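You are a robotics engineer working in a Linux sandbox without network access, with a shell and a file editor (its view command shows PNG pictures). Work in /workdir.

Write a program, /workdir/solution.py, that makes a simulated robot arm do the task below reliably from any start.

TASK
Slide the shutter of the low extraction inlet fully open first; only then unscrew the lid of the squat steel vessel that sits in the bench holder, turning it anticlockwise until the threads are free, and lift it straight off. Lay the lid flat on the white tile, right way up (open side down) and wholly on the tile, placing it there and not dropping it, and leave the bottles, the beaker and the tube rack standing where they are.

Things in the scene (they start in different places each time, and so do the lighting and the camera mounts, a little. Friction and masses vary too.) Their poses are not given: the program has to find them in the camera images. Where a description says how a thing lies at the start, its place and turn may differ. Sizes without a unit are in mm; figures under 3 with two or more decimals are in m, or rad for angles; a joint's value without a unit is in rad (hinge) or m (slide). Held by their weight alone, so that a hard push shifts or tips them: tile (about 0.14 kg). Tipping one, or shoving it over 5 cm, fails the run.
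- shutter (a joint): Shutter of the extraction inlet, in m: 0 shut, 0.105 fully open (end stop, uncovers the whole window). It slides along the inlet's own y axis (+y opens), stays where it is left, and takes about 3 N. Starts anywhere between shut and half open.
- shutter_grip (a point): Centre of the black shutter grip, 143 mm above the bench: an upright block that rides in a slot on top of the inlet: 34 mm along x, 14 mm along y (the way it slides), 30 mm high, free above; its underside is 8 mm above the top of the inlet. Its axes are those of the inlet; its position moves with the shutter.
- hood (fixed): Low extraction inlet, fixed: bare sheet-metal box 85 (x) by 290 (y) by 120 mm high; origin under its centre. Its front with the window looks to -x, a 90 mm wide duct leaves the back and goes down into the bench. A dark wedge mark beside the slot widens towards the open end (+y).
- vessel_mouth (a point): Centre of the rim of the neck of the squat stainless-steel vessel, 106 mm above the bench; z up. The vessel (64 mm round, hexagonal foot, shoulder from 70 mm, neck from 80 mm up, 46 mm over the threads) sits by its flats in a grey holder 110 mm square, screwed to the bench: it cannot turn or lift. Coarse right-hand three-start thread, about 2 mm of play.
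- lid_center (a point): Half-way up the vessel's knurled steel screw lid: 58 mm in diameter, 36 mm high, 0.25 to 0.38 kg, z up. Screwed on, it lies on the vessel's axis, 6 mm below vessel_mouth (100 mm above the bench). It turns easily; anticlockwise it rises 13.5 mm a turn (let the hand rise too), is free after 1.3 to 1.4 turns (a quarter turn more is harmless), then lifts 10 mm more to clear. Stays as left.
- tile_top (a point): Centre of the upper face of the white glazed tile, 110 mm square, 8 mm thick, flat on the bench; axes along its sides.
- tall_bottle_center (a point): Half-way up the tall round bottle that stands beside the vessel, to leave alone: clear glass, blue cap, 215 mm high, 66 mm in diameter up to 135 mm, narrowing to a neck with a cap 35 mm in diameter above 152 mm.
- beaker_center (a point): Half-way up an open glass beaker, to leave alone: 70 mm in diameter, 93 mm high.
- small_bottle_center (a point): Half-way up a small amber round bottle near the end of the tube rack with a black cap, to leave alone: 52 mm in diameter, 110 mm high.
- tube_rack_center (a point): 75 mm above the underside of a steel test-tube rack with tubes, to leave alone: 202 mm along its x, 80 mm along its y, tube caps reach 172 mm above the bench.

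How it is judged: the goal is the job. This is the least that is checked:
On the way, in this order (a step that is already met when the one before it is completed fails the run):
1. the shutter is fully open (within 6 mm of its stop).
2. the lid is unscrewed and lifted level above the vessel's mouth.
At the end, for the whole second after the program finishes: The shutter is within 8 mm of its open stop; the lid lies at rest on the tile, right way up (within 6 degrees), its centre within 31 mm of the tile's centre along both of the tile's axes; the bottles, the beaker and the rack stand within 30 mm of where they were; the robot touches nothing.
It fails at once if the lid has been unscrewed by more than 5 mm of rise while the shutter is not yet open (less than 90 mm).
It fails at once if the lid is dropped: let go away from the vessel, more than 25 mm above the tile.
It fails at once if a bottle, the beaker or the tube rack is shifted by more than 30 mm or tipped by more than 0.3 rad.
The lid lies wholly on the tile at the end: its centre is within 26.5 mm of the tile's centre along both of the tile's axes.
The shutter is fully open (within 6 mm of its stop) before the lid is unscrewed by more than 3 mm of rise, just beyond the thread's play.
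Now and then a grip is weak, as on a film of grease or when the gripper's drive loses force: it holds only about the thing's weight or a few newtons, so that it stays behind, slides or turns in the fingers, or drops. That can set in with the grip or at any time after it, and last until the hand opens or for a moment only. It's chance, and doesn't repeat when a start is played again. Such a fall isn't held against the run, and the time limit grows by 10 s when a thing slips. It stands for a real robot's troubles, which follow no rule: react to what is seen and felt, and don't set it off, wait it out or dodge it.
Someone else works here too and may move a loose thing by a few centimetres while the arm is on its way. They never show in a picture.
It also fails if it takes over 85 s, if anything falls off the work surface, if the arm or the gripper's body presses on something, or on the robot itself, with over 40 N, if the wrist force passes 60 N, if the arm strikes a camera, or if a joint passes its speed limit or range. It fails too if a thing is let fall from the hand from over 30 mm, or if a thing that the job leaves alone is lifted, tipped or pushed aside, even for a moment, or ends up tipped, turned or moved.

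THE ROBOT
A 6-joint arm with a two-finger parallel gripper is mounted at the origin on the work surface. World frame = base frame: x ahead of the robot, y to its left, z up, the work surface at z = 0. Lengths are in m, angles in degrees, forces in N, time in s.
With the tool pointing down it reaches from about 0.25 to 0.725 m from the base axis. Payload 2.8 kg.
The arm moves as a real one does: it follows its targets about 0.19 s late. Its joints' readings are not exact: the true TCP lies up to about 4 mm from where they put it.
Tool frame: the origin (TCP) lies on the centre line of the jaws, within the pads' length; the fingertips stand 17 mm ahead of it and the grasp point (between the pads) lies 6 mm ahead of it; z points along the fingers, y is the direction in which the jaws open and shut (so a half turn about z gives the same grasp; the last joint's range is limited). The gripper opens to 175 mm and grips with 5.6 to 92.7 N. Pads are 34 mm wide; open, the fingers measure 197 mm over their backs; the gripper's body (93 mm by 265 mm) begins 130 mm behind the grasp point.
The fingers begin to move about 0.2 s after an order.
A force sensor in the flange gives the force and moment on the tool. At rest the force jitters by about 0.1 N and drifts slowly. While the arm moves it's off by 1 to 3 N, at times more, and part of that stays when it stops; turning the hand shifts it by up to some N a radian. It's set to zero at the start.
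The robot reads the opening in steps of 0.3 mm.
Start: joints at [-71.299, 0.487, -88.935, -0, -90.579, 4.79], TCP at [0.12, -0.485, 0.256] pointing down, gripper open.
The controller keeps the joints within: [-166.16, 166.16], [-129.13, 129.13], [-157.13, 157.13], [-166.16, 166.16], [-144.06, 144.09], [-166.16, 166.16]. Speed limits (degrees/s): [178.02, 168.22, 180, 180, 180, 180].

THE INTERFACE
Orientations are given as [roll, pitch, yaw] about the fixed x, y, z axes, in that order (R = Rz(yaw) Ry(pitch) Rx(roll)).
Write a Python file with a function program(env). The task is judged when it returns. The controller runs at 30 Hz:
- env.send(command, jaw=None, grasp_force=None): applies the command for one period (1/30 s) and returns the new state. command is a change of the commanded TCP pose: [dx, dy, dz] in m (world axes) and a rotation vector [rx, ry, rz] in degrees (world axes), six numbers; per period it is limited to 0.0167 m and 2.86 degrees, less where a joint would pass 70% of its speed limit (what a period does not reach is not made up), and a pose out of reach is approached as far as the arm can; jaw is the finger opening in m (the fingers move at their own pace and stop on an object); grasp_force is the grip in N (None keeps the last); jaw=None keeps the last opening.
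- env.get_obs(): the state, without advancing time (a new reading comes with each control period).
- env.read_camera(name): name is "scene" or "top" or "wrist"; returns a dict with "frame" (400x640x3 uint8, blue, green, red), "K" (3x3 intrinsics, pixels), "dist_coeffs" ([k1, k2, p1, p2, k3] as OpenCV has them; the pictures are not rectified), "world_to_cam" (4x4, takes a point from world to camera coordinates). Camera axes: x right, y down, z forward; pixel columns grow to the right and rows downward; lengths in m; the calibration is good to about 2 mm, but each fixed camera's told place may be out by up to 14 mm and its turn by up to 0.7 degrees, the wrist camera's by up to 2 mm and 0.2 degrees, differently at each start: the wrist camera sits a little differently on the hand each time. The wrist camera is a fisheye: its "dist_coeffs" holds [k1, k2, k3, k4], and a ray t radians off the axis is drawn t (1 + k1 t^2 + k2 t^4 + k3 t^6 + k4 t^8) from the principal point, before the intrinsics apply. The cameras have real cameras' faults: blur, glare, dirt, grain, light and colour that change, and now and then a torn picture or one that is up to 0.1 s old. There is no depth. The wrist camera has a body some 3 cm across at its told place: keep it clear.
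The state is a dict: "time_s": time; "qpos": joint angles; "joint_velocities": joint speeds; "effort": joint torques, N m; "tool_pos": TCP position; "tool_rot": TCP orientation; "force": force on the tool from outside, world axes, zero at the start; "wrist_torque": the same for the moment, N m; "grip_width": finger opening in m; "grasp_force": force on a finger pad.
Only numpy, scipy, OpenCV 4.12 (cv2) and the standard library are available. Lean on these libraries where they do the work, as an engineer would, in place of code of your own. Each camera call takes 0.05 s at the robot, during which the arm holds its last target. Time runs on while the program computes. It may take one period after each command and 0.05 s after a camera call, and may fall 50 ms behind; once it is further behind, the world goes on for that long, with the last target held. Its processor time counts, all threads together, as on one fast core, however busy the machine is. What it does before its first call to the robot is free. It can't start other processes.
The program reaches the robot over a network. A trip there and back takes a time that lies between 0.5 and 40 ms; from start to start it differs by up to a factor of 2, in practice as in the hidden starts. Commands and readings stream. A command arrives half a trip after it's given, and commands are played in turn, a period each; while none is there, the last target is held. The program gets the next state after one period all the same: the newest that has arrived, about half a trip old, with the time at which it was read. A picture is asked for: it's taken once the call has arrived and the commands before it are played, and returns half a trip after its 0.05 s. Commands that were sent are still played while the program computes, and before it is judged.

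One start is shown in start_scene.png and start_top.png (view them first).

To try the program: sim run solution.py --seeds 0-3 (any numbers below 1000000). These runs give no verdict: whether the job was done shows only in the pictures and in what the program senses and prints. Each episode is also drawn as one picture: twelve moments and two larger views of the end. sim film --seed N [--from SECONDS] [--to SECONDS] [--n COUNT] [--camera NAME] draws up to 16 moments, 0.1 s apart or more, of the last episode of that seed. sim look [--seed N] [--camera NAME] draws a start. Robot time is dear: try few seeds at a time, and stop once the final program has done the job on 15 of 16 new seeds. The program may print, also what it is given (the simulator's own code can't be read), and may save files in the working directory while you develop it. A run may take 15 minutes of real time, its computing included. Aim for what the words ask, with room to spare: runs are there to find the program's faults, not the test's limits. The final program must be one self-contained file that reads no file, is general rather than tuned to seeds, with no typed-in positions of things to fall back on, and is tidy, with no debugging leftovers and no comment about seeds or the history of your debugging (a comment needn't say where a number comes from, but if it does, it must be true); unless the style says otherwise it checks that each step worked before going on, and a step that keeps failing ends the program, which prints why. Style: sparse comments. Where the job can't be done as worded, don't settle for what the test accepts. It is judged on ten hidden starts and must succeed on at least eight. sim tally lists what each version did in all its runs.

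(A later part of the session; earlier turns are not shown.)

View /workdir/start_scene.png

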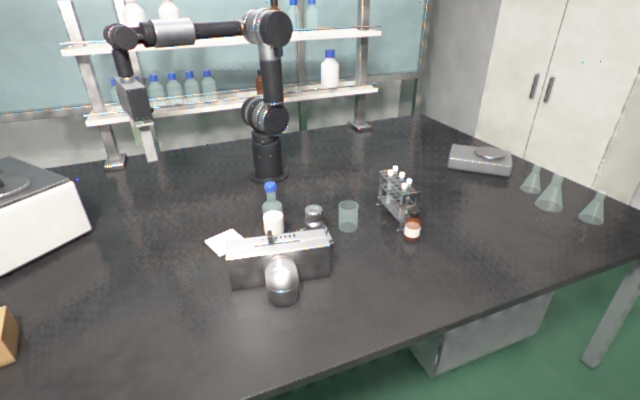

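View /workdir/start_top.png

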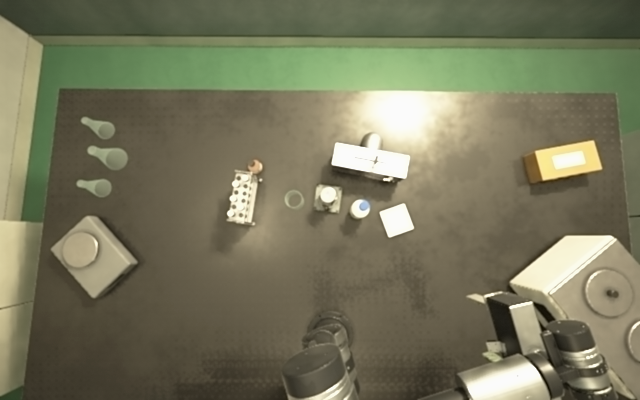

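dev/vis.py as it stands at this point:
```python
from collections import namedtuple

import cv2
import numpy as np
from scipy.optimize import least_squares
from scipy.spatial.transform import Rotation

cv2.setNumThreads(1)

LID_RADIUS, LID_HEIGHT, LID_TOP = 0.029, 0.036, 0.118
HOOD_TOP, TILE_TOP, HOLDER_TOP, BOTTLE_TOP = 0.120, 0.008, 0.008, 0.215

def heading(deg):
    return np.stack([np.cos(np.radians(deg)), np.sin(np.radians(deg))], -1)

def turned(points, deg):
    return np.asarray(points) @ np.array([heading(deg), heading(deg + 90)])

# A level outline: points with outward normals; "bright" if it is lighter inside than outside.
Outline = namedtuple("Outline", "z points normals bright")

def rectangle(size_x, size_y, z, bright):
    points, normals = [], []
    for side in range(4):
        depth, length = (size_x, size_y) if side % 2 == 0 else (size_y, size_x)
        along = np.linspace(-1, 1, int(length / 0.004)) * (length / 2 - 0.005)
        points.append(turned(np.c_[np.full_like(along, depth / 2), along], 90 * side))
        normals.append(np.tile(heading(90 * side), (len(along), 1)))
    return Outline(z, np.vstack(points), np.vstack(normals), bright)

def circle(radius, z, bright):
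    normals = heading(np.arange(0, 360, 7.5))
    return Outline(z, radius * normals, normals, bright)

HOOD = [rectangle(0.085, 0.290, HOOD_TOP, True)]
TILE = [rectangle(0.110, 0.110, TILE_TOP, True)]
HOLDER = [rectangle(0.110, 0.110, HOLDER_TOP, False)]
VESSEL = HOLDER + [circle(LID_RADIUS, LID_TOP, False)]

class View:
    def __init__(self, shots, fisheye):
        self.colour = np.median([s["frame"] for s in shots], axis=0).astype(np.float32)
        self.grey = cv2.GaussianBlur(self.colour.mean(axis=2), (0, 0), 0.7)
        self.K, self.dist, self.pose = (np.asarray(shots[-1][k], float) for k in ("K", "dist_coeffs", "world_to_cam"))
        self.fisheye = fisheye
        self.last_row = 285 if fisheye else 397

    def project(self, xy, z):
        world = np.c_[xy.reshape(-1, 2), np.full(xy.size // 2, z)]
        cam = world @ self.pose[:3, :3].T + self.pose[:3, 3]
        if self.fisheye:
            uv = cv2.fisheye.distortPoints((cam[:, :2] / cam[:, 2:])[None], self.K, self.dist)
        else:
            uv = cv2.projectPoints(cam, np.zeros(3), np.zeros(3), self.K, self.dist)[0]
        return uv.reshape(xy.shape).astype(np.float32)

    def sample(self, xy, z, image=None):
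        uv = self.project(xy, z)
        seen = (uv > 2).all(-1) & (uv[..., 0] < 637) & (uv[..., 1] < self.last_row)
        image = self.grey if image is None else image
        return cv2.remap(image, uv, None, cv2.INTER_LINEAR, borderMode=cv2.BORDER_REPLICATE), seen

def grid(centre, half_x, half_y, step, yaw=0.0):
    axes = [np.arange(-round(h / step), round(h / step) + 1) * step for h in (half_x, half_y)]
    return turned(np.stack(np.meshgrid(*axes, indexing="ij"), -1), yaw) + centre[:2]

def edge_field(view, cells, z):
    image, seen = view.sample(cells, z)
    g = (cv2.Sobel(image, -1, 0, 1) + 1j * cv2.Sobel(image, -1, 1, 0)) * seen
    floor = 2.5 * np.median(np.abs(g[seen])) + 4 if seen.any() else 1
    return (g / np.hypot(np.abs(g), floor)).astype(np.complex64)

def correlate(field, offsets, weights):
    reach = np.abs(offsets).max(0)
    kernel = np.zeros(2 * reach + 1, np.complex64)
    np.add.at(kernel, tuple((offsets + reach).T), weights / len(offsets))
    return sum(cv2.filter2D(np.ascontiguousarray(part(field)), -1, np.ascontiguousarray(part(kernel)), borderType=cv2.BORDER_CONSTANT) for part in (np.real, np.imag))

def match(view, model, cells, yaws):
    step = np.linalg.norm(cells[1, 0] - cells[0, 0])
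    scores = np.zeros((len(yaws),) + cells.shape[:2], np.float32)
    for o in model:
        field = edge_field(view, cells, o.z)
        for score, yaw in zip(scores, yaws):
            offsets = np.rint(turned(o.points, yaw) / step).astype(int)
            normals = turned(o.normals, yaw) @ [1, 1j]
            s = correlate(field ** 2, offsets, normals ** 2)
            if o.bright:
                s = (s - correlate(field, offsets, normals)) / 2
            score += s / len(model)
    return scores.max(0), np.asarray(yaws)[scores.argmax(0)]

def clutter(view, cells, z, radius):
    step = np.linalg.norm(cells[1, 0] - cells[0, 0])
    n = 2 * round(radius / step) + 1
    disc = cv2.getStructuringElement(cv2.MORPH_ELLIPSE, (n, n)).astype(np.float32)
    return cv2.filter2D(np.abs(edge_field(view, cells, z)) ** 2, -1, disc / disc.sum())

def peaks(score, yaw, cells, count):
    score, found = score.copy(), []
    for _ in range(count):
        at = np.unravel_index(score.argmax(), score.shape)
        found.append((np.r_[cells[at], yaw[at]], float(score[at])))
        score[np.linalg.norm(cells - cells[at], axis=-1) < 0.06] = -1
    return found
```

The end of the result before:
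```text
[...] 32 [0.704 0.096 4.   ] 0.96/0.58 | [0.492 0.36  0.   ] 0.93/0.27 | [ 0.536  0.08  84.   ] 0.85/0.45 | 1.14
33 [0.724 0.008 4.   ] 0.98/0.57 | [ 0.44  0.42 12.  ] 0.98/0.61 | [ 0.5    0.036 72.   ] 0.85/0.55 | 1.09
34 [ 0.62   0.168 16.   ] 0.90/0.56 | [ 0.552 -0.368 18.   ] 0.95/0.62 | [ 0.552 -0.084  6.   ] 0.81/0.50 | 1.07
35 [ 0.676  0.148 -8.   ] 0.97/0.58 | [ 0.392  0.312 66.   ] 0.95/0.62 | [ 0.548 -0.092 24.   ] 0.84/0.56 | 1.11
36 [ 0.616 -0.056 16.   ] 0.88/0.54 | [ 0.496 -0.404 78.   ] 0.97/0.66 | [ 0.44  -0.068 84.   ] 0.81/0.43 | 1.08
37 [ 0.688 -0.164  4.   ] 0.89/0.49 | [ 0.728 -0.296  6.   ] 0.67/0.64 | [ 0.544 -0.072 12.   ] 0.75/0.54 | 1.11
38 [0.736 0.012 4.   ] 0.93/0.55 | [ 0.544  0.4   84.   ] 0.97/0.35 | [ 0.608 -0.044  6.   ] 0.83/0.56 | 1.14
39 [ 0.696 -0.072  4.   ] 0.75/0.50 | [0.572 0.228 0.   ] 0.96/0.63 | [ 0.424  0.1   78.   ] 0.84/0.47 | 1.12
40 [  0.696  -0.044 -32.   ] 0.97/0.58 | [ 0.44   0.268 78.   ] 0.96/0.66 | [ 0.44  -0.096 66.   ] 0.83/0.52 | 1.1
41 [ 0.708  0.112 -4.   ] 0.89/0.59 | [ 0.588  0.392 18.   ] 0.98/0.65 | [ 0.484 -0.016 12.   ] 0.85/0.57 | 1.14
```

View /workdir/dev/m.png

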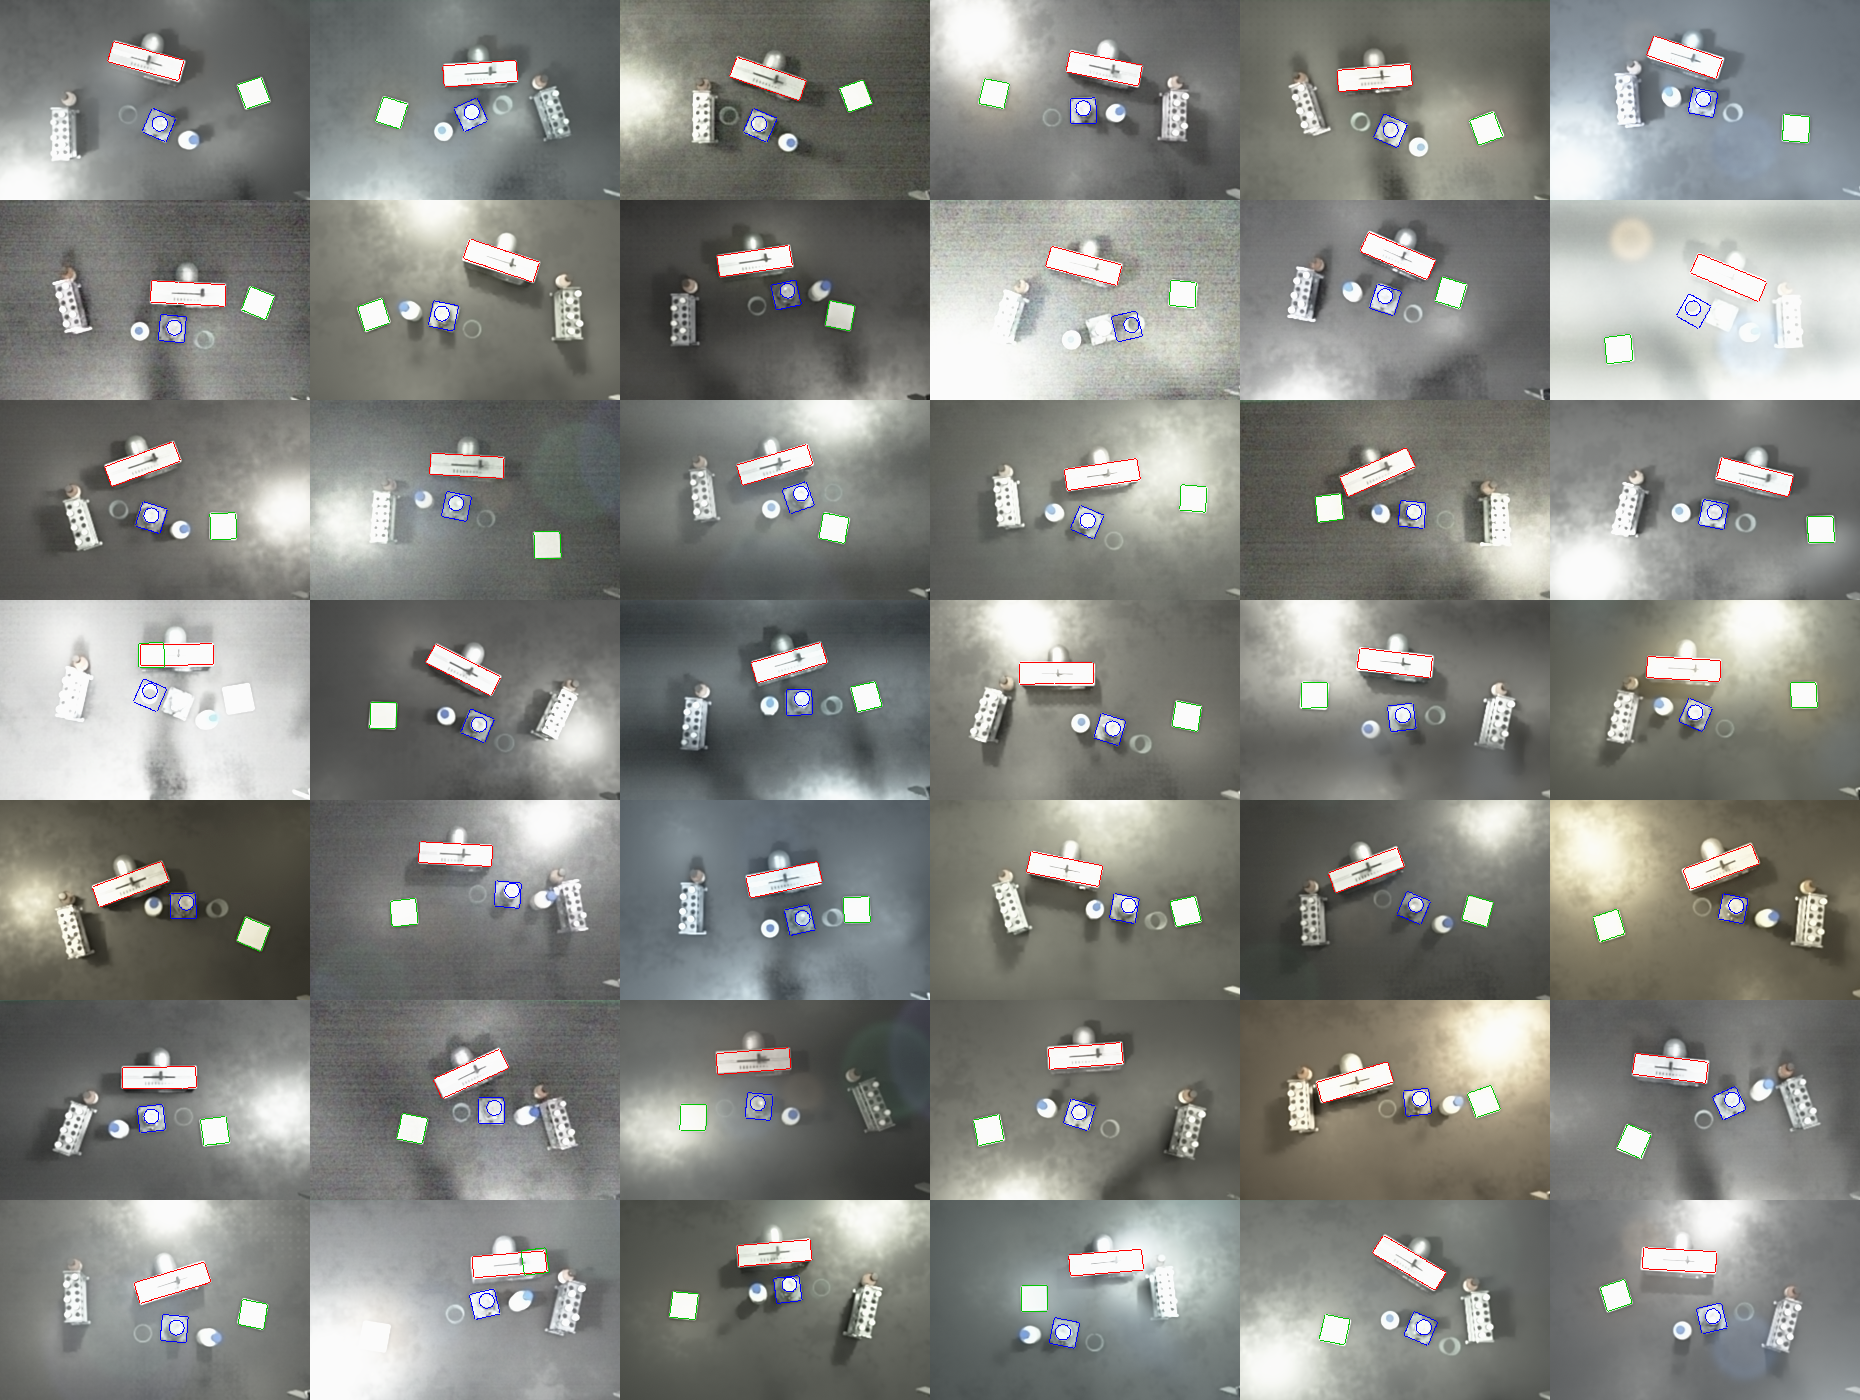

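```bash
cd /workdir; python3 - <<'E'
s=open('dev/vis.py').read()
s=s.replace("""            uv = cv2.projectPoints(cam, np.zeros(3), np.zeros(3), self.K, self.dist)[0]""","""            uv = (cam / cam[:, 2:]) @ self.K[:2].T""")
s=s.replace("score += s / len(model)","score += s * len(o.points) / sum(len(m.points) for m in model)")
open('dev/vis.py','w').write(s)
open('dev/s1.py','w').write(s+'''
import pickle
np.set_printoptions(precision=4,suppress=True,linewidth=150)
def program(env):
    s=env.get_obs(); D={};L=[]
    def snap(n,tag):
        c=[env.read_camera(n) for i in range(3)]; D[tag]=c; return View(c,n=='wrist')
    top=snap('top','top'); snap('scene','scene')
    p=np.r_[s['tool_pos'],s['tool_rot'][2]]
    def go(q,T,jaw=None):
        nonlocal p
        n=int(T*30); u=np.linspace(0,1,n+1); u=u*u*(3-2*u)
        for d in np.diff(u):
            e=(np.array(q)-p)*d
            L.append(env.send(list(e[:3])+[0,0,e[3]],jaw))
        p=np.array(q)
        for i in range(14): L.append(env.send([0]*6))
        s=L[-1]; print(p,*[np.array(s[k]) for k in('time_s','qpos','tool_pos','tool_rot','force')])
    go([0.42,0,0.42,0],2.6); w=snap('wrist','survey')
    cells=grid(np.array([0.5,0]),0.33,0.58,0.004)
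    h=peaks(*match(top,HOOD,cells,np.arange(-48,49,4)),cells,1)[0][0]
    a,y=match(w,VESSEL,cells,np.arange(0,90,6))
    a+=cv2.dilate(match(top,VESSEL,cells,np.arange(0,90,6))[0],np.ones((13,13)))
    a[abs(cells[...,1])>0.2]=0
    v=peaks(a,y,cells,1)[0][0]
    print(h,v)
    go([*(h[:2]-0.03*heading(h[2])),0.26,h[2]],1.4,0.06); snap('wrist','hood')
    go([v[0]-0.05,v[1],0.26,0],1.3,0.09); snap('wrist','vessel')
    pickle.dump((D,L),open('dev/s1_%d.pkl'%(int(D['top'][0]['frame'].sum())%100000),'wb'))
''')
E
sim run dev/s1.py --seeds 9,11,18,37; ls -t dev; python3 -c "
import cv2,numpy as np,pickle,glob
R=[]
for f in sorted(glob.glob('dev/s1_*.pkl')):
  D,L=pickle.load(open(f,'rb')); R.append(np.hstack([np.median([c['frame'] for c in D[k]],0) for k in ('survey','hood','vessel')]))
cv2.imwrite('dev/m.png',np.vstack(R).astype('uint8'))
print([round(s['grip_width'],4) for s in L[90:150]])"
```

View /workdir/dev/m.png

```text
seed 9: ran (9.45 s, 0.53 s of it while the program computed)
  peaks (forces smoothed over 0.04 s; joint_speed as a share of its limit): {'wrist_N': 1.54, 'joint_speed': 0.33}
  printed:
    [0.42 0.   0.42 0.  ] 3.4333 [   5.6314   -7.6344  -77.1949    0.0059 -110.4221    5.6988] [ 0.4196 -0.0005  0.4204] [-179.9927   -0.0168   -0.0654] [-1.4235  2.1453 -0.8962]
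    [  0.696   0.024 -16.   ] [ 0.432 -0.048 18.   ]
    [  0.6672   0.0323   0.26   -16.    ] 6.0167 [  6.3484  29.6433 -53.7633   0.0065 -96.5325  22.3311] [0.6668 0.0322 0.2614] [-179.9709   -0.0539  -15.9819] [-0.7293  2.537  -0.0564]
    [ 0.382 -0.048  0.26   0.   ] 7.9667 [  -0.8791  -18.3726 -105.2201    0.0064  -93.169    -0.9101] [ 0.383  -0.0476  0.2599] [-179.9934    0.0164    0.0313] [-1.1103  2.3281 -0.2887]
seed 11: ran (9.32 s, 0.44 s of it while the program computed)
  peaks (forces smoothed over 0.04 s; joint_speed as a share of its limit): {'wrist_N': 1.28, 'joint_speed': 0.29}
  printed:
    [0.42 0.   0.42 0.  ] 3.4167 [   5.631    -7.6336  -77.1935    0.0061 -110.4226    5.6985] [ 0.4196 -0.0005  0.4204] [-179.9926   -0.0168   -0.0654] [ 1.8483  0.8118 -0.072 ]
    [  0.624  -0.056 -24.   ] [ 0.492 -0.036 66.   ]
    [  0.5966  -0.0438   0.26   -24.    ] 5.9 [ -0.1866  16.7898 -70.2628   0.0065 -92.9012  23.7829] [ 0.5963 -0.0437  0.261 ] [-179.9754   -0.0396  -23.9692] [ 1.4855 -0.0233  0.431 ]
    [ 0.442 -0.036  0.26   0.   ] 7.8417 [  0.72    -8.6805 -97.1244   0.0068 -91.5649   0.7583] [ 0.4425 -0.0362  0.2599] [-179.9934    0.0089   -0.0381] [1.9054 1.0142 0.2311]
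seed 18: ran (9.32 s, 0.41 s of it while the program computed)
  peaks (forces smoothed over 0.04 s; joint_speed as a share of its limit): {'wrist_N': 1.54, 'joint_speed': 0.29}
  printed:
    [0.42 0.   0.42 0.  ] 3.4333 [   5.6311   -7.6338  -77.1937    0.0061 -110.4224    5.6986] [ 0.4196 -0.0005  0.4204] [-179.9925   -0.0171   -0.0654] [ 0.6059 -2.6688 -0.1068]
    [ 0.704 -0.044  0.   ] [ 0.52 -0.06 66.  ]
    [ 0.674 -0.044  0.26   0.   ] 5.8917 [ -0.1692  31.1694 -51.68     0.0065 -97.0892  -0.1948] [ 0.6736 -0.0437  0.2615] [-179.9938   -0.0615    0.0263] [ 0.1008 -2.3013 -0.1736]
    [ 0.47 -0.06  0.26  0.  ] 7.8417 [ -2.2219  -3.6581 -92.4991   0.0066 -91.2137  -2.226 ] [ 0.4704 -0.06    0.2598] [-179.9913    0.0545    0.0042] [ 0.8133 -2.5664  0.151 ]
seed 37: ran (9.42 s, 0.47 s of it while the program computed)
  peaks (forces smoothed over 0.04 s; joint_speed as a share of its limit): {'wrist_N': 1.63, 'joint_speed': 0.29}
  printed:
    [0.42 0.   0.42 0.  ] 3.4417 [   5.6294   -7.6366  -77.1966    0.006  -110.4223    5.6991] [ 0.4196 -0.0006  0.4204] [-179.9927   -0.017    -0.0676] [ 1.5808 -3.4976 -0.3085]
    [ 0.696 -0.136  4.   ] [ 0.548 -0.04  12.   ]
    [ 0.6661 -0.1381  0.26    4.    ] 5.9667 [ -8.1629  32.1649 -50.3063   0.0065 -97.4672 -12.1915] [ 0.6657 -0.1376  0.2615] [179.9933  -0.0615   4.0294] [ 1.498  -3.4757  0.1194]
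    [ 0.498 -0.04   0.26   0.   ] 7.925 [  0.1366   0.5528 -88.3694   0.0067 -91.1242   0.172 ] [ 0.4984 -0.0405  0.2598] [-179.9935    0.0465   -0.0353] [ 1.7007 -3.7611  0.056 ]
seed 9 drawn, picture: /workdir/pics/film_5_9.png
seed 11 drawn, picture: /workdir/pics/film_5_11.png
seed 18 drawn, picture: /workdir/pics/film_5_18.png
seed 37 drawn, picture: /workdir/pics/film_5_37.png
4 run
s1_63481.pkl
s1_89467.pkl
s1_14899.pkl
s1_46272.pkl
s1.py
vis.py
m.png
t1.py
top
s0_7639.pkl
s0.py
[0.1749, 0.1749, 0.1749, 0.1749, 0.1749, 0.1749, 0.1749, 0.1749, 0.173, 0.1679, 0.1612, 0.1536, 0.1456, 0.1374, 0.1288, 0.1205, 0.1123, 0.1037, 0.0954, 0.0868, 0.0785, 0.0703, 0.0649, 0.0626, 0.0614, 0.0607, 0.0604, 0.0601, 0.0601, 0.0601, 0.0601, 0.0601, 0.0601, 0.0601, 0.0601, 0.0601, 0.0601, 0.0601, 0.0601, 0.0601, 0.0601, 0.0601, 0.0601, 0.0601, 0.0601, 0.0601, 0.0601, 0.0601, 0.0601, 0.0601, 0.0601, 0.0601, 0.0601, 0.0601, 0.0601, 0.0601, 0.0601, 0.0601, 0.0601, 0.0601]
```

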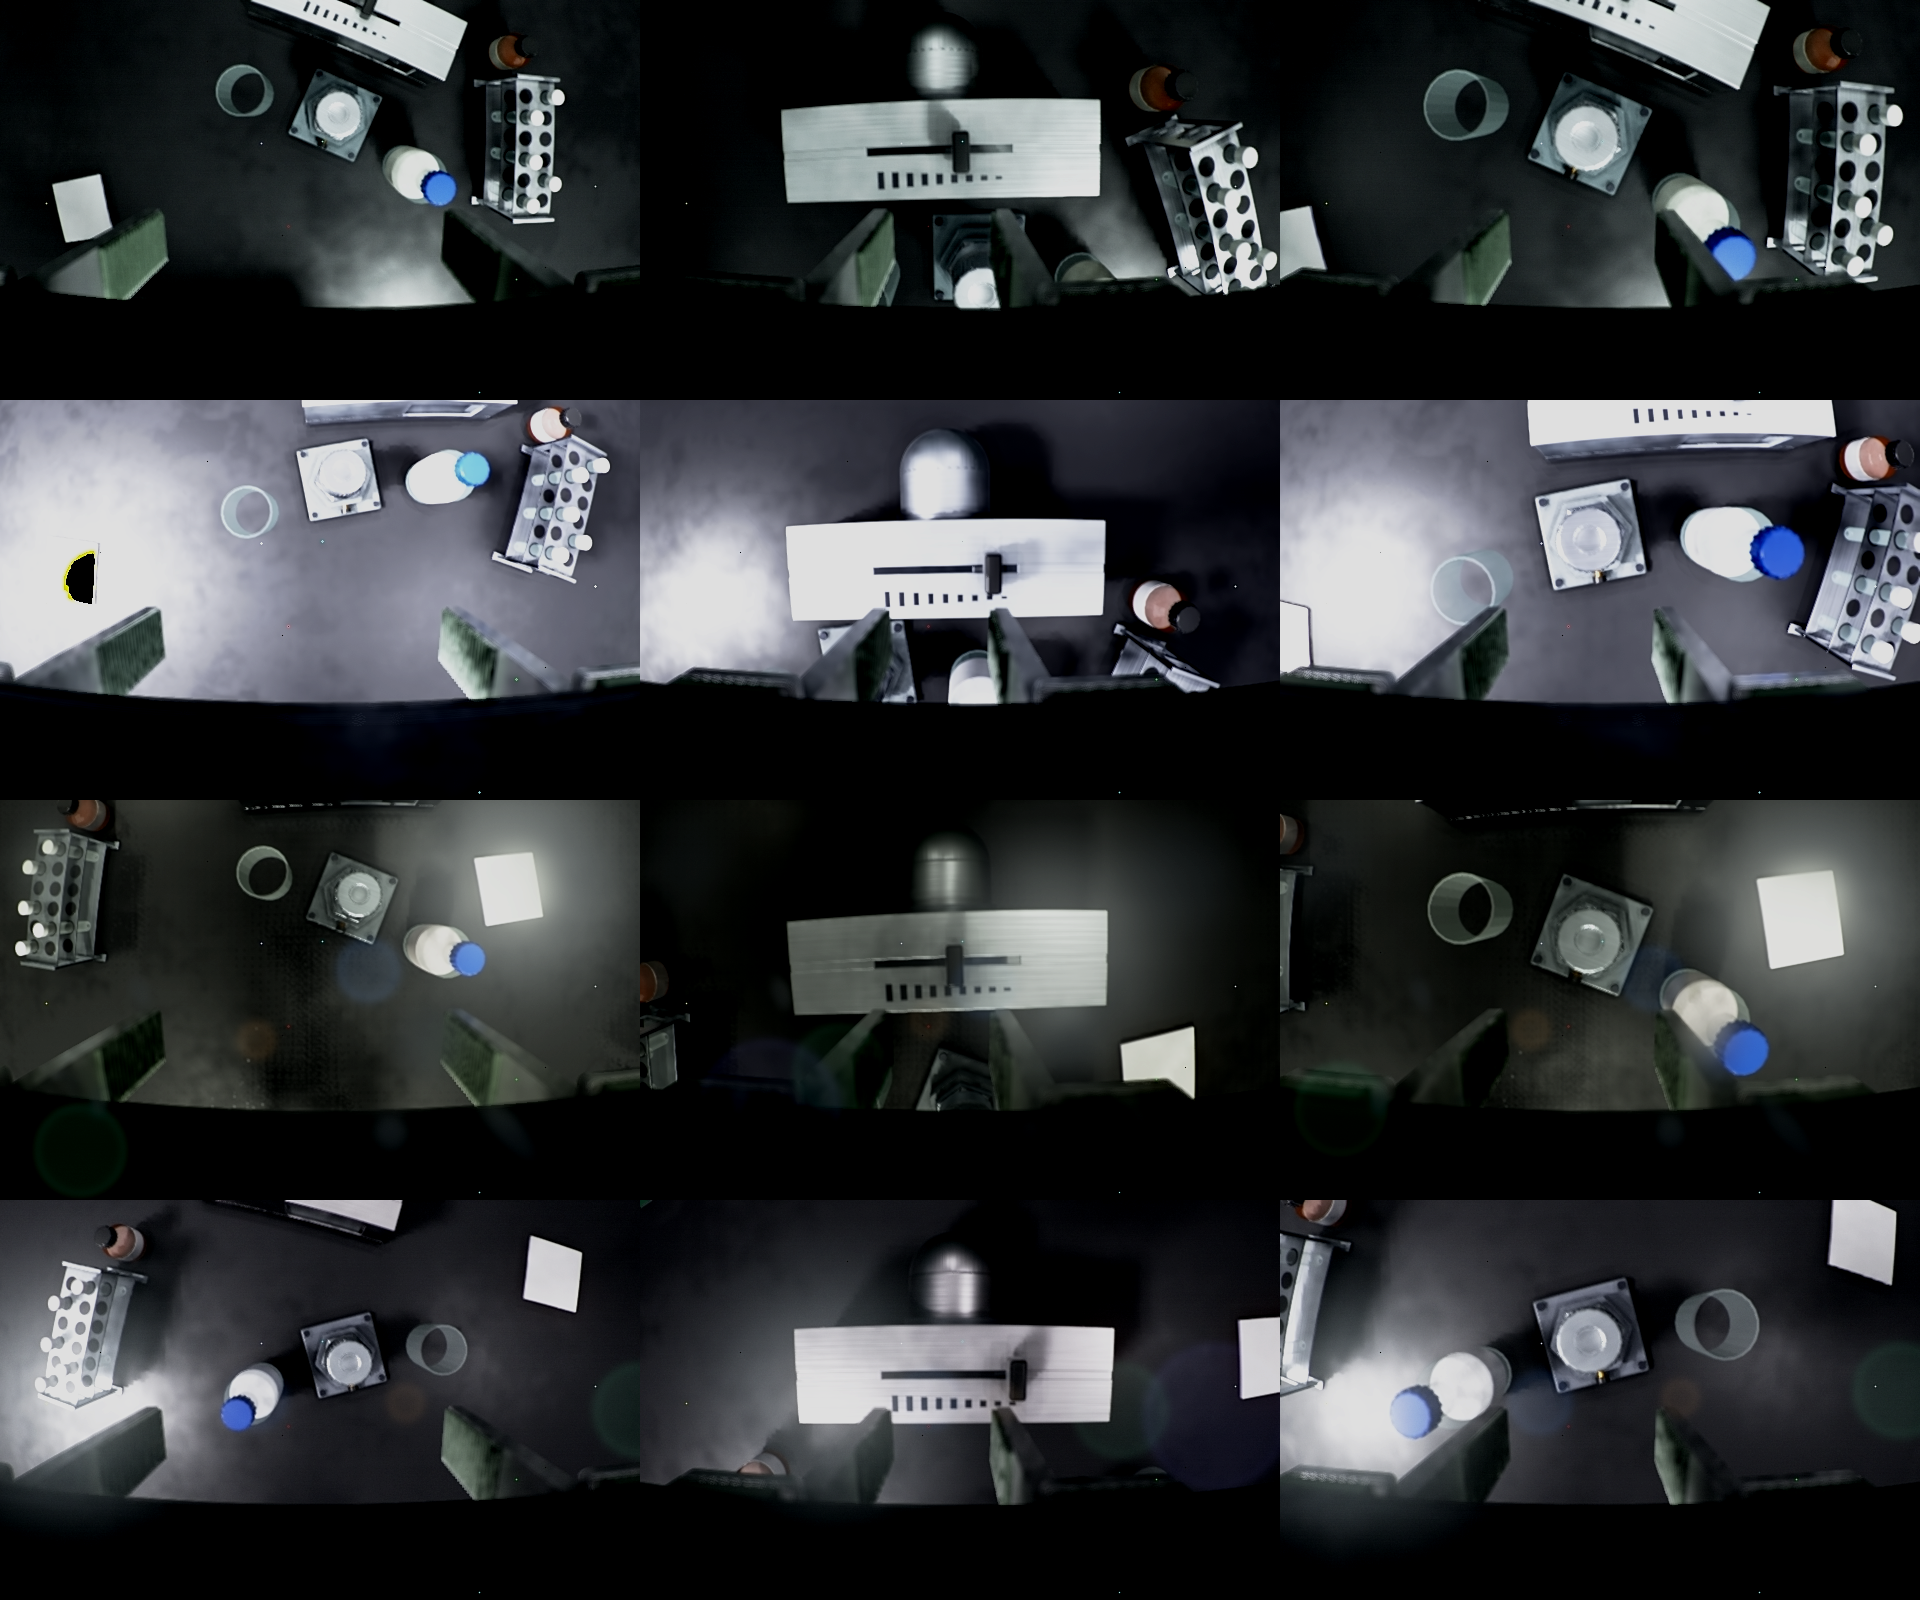

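```bash
cd /workdir; cat >> dev/vis.py <<'E'

def refine(view, outline, pose, reach=0.005):
    across = np.arange(-reach, reach, 0.00025)
    points = turned(outline.points, pose[2])
    normals = turned(outline.normals, pose[2])
    strips, seen = view.sample(pose[:2] + points[:, None] + across[:, None] * normals[:, None], outline.z)
    slope = np.gradient(cv2.GaussianBlur(strips, (15, 1), 2.5), axis=1)
    slope = -outline.bright * slope if outline.bright else np.abs(slope)
    use = seen.all(axis=1) & (slope.max(axis=1) > 0.15)
    shift = across[slope.argmax(axis=1)][use]
    lever = np.radians(points[:, 0] * normals[:, 1] - points[:, 1] * normals[:, 0])
    design = np.c_[normals, lever, np.ones(len(points))][use]
    fit = least_squares(lambda x: design @ x - shift, np.zeros(4), loss="cauchy", f_scale=0.0005, x_scale=[1e-3,1e-3,1,1e-3],gtol=1e-14)
    return pose + fit.x[:3], np.sum(np.abs(fit.fun) < 0.001) / len(points), fit.x[3]
E
cat > dev/t2.py <<'E'
import sys,pickle,time,glob; sys.path.insert(0,'dev')
from vis import *
np.set_printoptions(precision=4,suppress=True,linewidth=170)
cells=grid(np.array([0.5,0]),0.33,0.58,0.004);R=[]
for f in sorted(glob.glob('dev/s1_*.pkl')):
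    D,L=pickle.load(open(f,'rb')); print(f)
    for c in D['scene']: c['frame']=cv2.undistort(c['frame'],c['K'],c['dist_coeffs'])
    V={k:View(c,k not in('top','scene')) for k,c in D.items()}
    for k in('top','scene','survey'):
        v=V[k]
        h=peaks(*match(v,HOOD,cells,np.arange(-48,49,4)),cells,2)
        a,y=match(v,TILE,cells,np.arange(0,90,6)); cl=clutter(v,cells,0.008,0.04)
        ti=peaks(a-cl,y,cells,2)
        ve=peaks(*match(v,VESSEL,cells,np.arange(0,90,6)),cells,2)
        print(k,*[f"{p[0][0]} {p[0][1]:.2f}/{p[1][1]:.2f} |" for p in (h,ti,ve)])
    for k in('survey','vessel'):
        p=ve[0][0]
        for i in range(2): p,q,e=refine(V[k],HOLDER[0],p)
        print(k,p,q,e,refine(V[k],VESSEL[1],p,0.003))
    h=peaks(*match(V['hood'],HOOD,cells,np.arange(-48,49,4)),cells,2)[0][0]
    for i in range(2): h,q,e=refine(V['hood'],HOOD[0],h)
    print('hood',h,q,e)
    row=[]
    for v,c,z in((V['hood'],h,0.12),(V['hood'],h,0.158),(V['vessel'],p,0.008),(V['vessel'],p,0.118)):
        im=v.sample(grid(c,0.07,0.08,1/3000,c[2]),z,v.colour)[0]; im[210,::3]=(0,0,255); im[::3,240]=(0,0,255); im[205:215,::30]=(0,255,0); row.append(im)
    R.append(np.hstack(row))
cv2.imwrite('dev/m.png',np.vstack(R).astype('uint8'))
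E
python3 dev/t2.py
```

View /workdir/dev/m.png

```text
dev/s1_14899.pkl
top [  0.624  -0.056 -24.   ] 0.88/0.52 | [0.336 0.404 6.   ] 0.93/0.68 | [ 0.48 -0.04 66.  ] 0.71/0.67 |
scene [  0.632  -0.072 -24.   ] 0.88/0.52 | [0.34  0.392 6.   ] 0.93/0.59 | [0.34  0.392 6.   ] 0.62/0.43 |
survey [  0.636  -0.056 -24.   ] 0.51/0.40 | [ 0.348  0.408 12.   ] 0.78/0.49 | [ 0.492 -0.036 66.   ] 0.87/0.69 |
survey [ 0.493  -0.0354 66.1135] 0.9907407407407407 -0.00048149072050100803 (array([ 0.4931, -0.0352, 66.1164]), np.float64(0.8125), np.float64(-0.0009572325131400044))
vessel [ 0.493  -0.0358 66.0718] 0.9722222222222222 -0.0006273115363266111 (array([ 0.4927, -0.036 , 66.2979]), np.float64(0.9583333333333334), np.float64(-0.00111118709972075))
hood [  0.6365  -0.054  -22.6788] 0.9946236559139785 0.0012086914455507471
dev/s1_46272.pkl
top [ 0.696 -0.136  4.   ] 0.89/0.49 | [ 0.74  -0.272  6.   ] 0.67/0.65 | [ 0.556 -0.044 12.   ] 0.80/0.50 |
scene [ 0.712 -0.132  4.   ] 0.90/0.51 | [ 0.452  0.42  78.   ] 0.95/0.65 | [ 0.452  0.42  78.   ] 0.65/0.43 |
survey [ 0.352  0.38  24.   ] 0.40/0.38 | [ 0.548 -0.04  12.   ] 0.62/0.30 | [ 0.548 -0.04  12.   ] 0.77/0.41 |
survey [ 0.5478 -0.0407 10.8838] 0.9907407407407407 0.0003933552175054355 (array([ 0.547 , -0.0404,  9.3875]), np.float64(0.875), np.float64(0.00011730523605989306))
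vessel [ 0.5475 -0.0416 10.804 ] 0.9722222222222222 -0.0001359762385296372 (array([ 0.5474, -0.0417, 10.8021]), np.float64(0.7916666666666666), np.float64(-0.0006230892374705831))
hood [ 0.689  -0.1339  4.8767] 0.9301075268817204 0.0015781122970063718
dev/s1_63481.pkl
top [ 0.704 -0.044  0.   ] 0.85/0.54 | [ 0.548 -0.316 12.   ] 0.86/0.70 | [ 0.524 -0.056 66.   ] 0.68/0.61 |
scene [ 0.728 -0.048  0.   ] 0.81/0.53 | [ 0.572 -0.316 12.   ] 0.96/0.52 | [ 0.572 -0.316 12.   ] 0.68/0.39 |
survey [ 0.524 -0.18   8.   ] 0.38/0.37 | [ 0.548 -0.32  12.   ] 0.97/0.23 | [ 0.52 -0.06 66.  ] 0.80/0.67 |
survey [ 0.519  -0.0609 68.7319] 0.9814814814814815 -0.00017893442032576863 (array([ 0.5186, -0.0608, 68.7319]), np.float64(0.875), np.float64(-0.0012953845368912746))
vessel [ 0.5189 -0.0617 68.7609] 0.9722222222222222 -0.00018809764624386568 (array([ 0.5185, -0.062 , 74.221 ]), np.float64(0.9583333333333334), np.float64(-0.0013082785759500322))
hood [ 0.7039 -0.0437  1.8016] 0.978494623655914 0.0015147449020401723
dev/s1_89467.pkl
top [  0.696   0.024 -16.   ] 0.79/0.46 | [ 0.588 -0.408 84.   ] 0.81/0.68 | [ 0.444 -0.044 12.   ] 0.71/0.57 |
scene [  0.676   0.024 -16.   ] 0.92/0.57 | [ 0.572 -0.408 84.   ] 0.97/0.72 | [ 0.572 -0.408 84.   ] 0.66/0.60 |
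survey [ 0.36   0.364 24.   ] 0.45/0.42 | [ 0.58  -0.408 84.   ] 0.96/0.35 | [ 0.432 -0.048 18.   ] 0.83/0.67 |
survey [ 0.4313 -0.049  14.6618] 0.9537037037037037 -0.0003157701818386717 (array([ 0.4314, -0.0489, 14.6598]), np.float64(0.9791666666666666), np.float64(-0.000798840286133797))
vessel [ 0.4308 -0.0496 14.6136] 0.9722222222222222 -0.00034789455159208815 (array([ 0.4308, -0.0497, 15.6008]), np.float64(0.9791666666666666), np.float64(-0.0010566223794819813))
hood [  0.6833   0.0217 -15.8868] 0.9301075268817204 0.0015053862827804135
```

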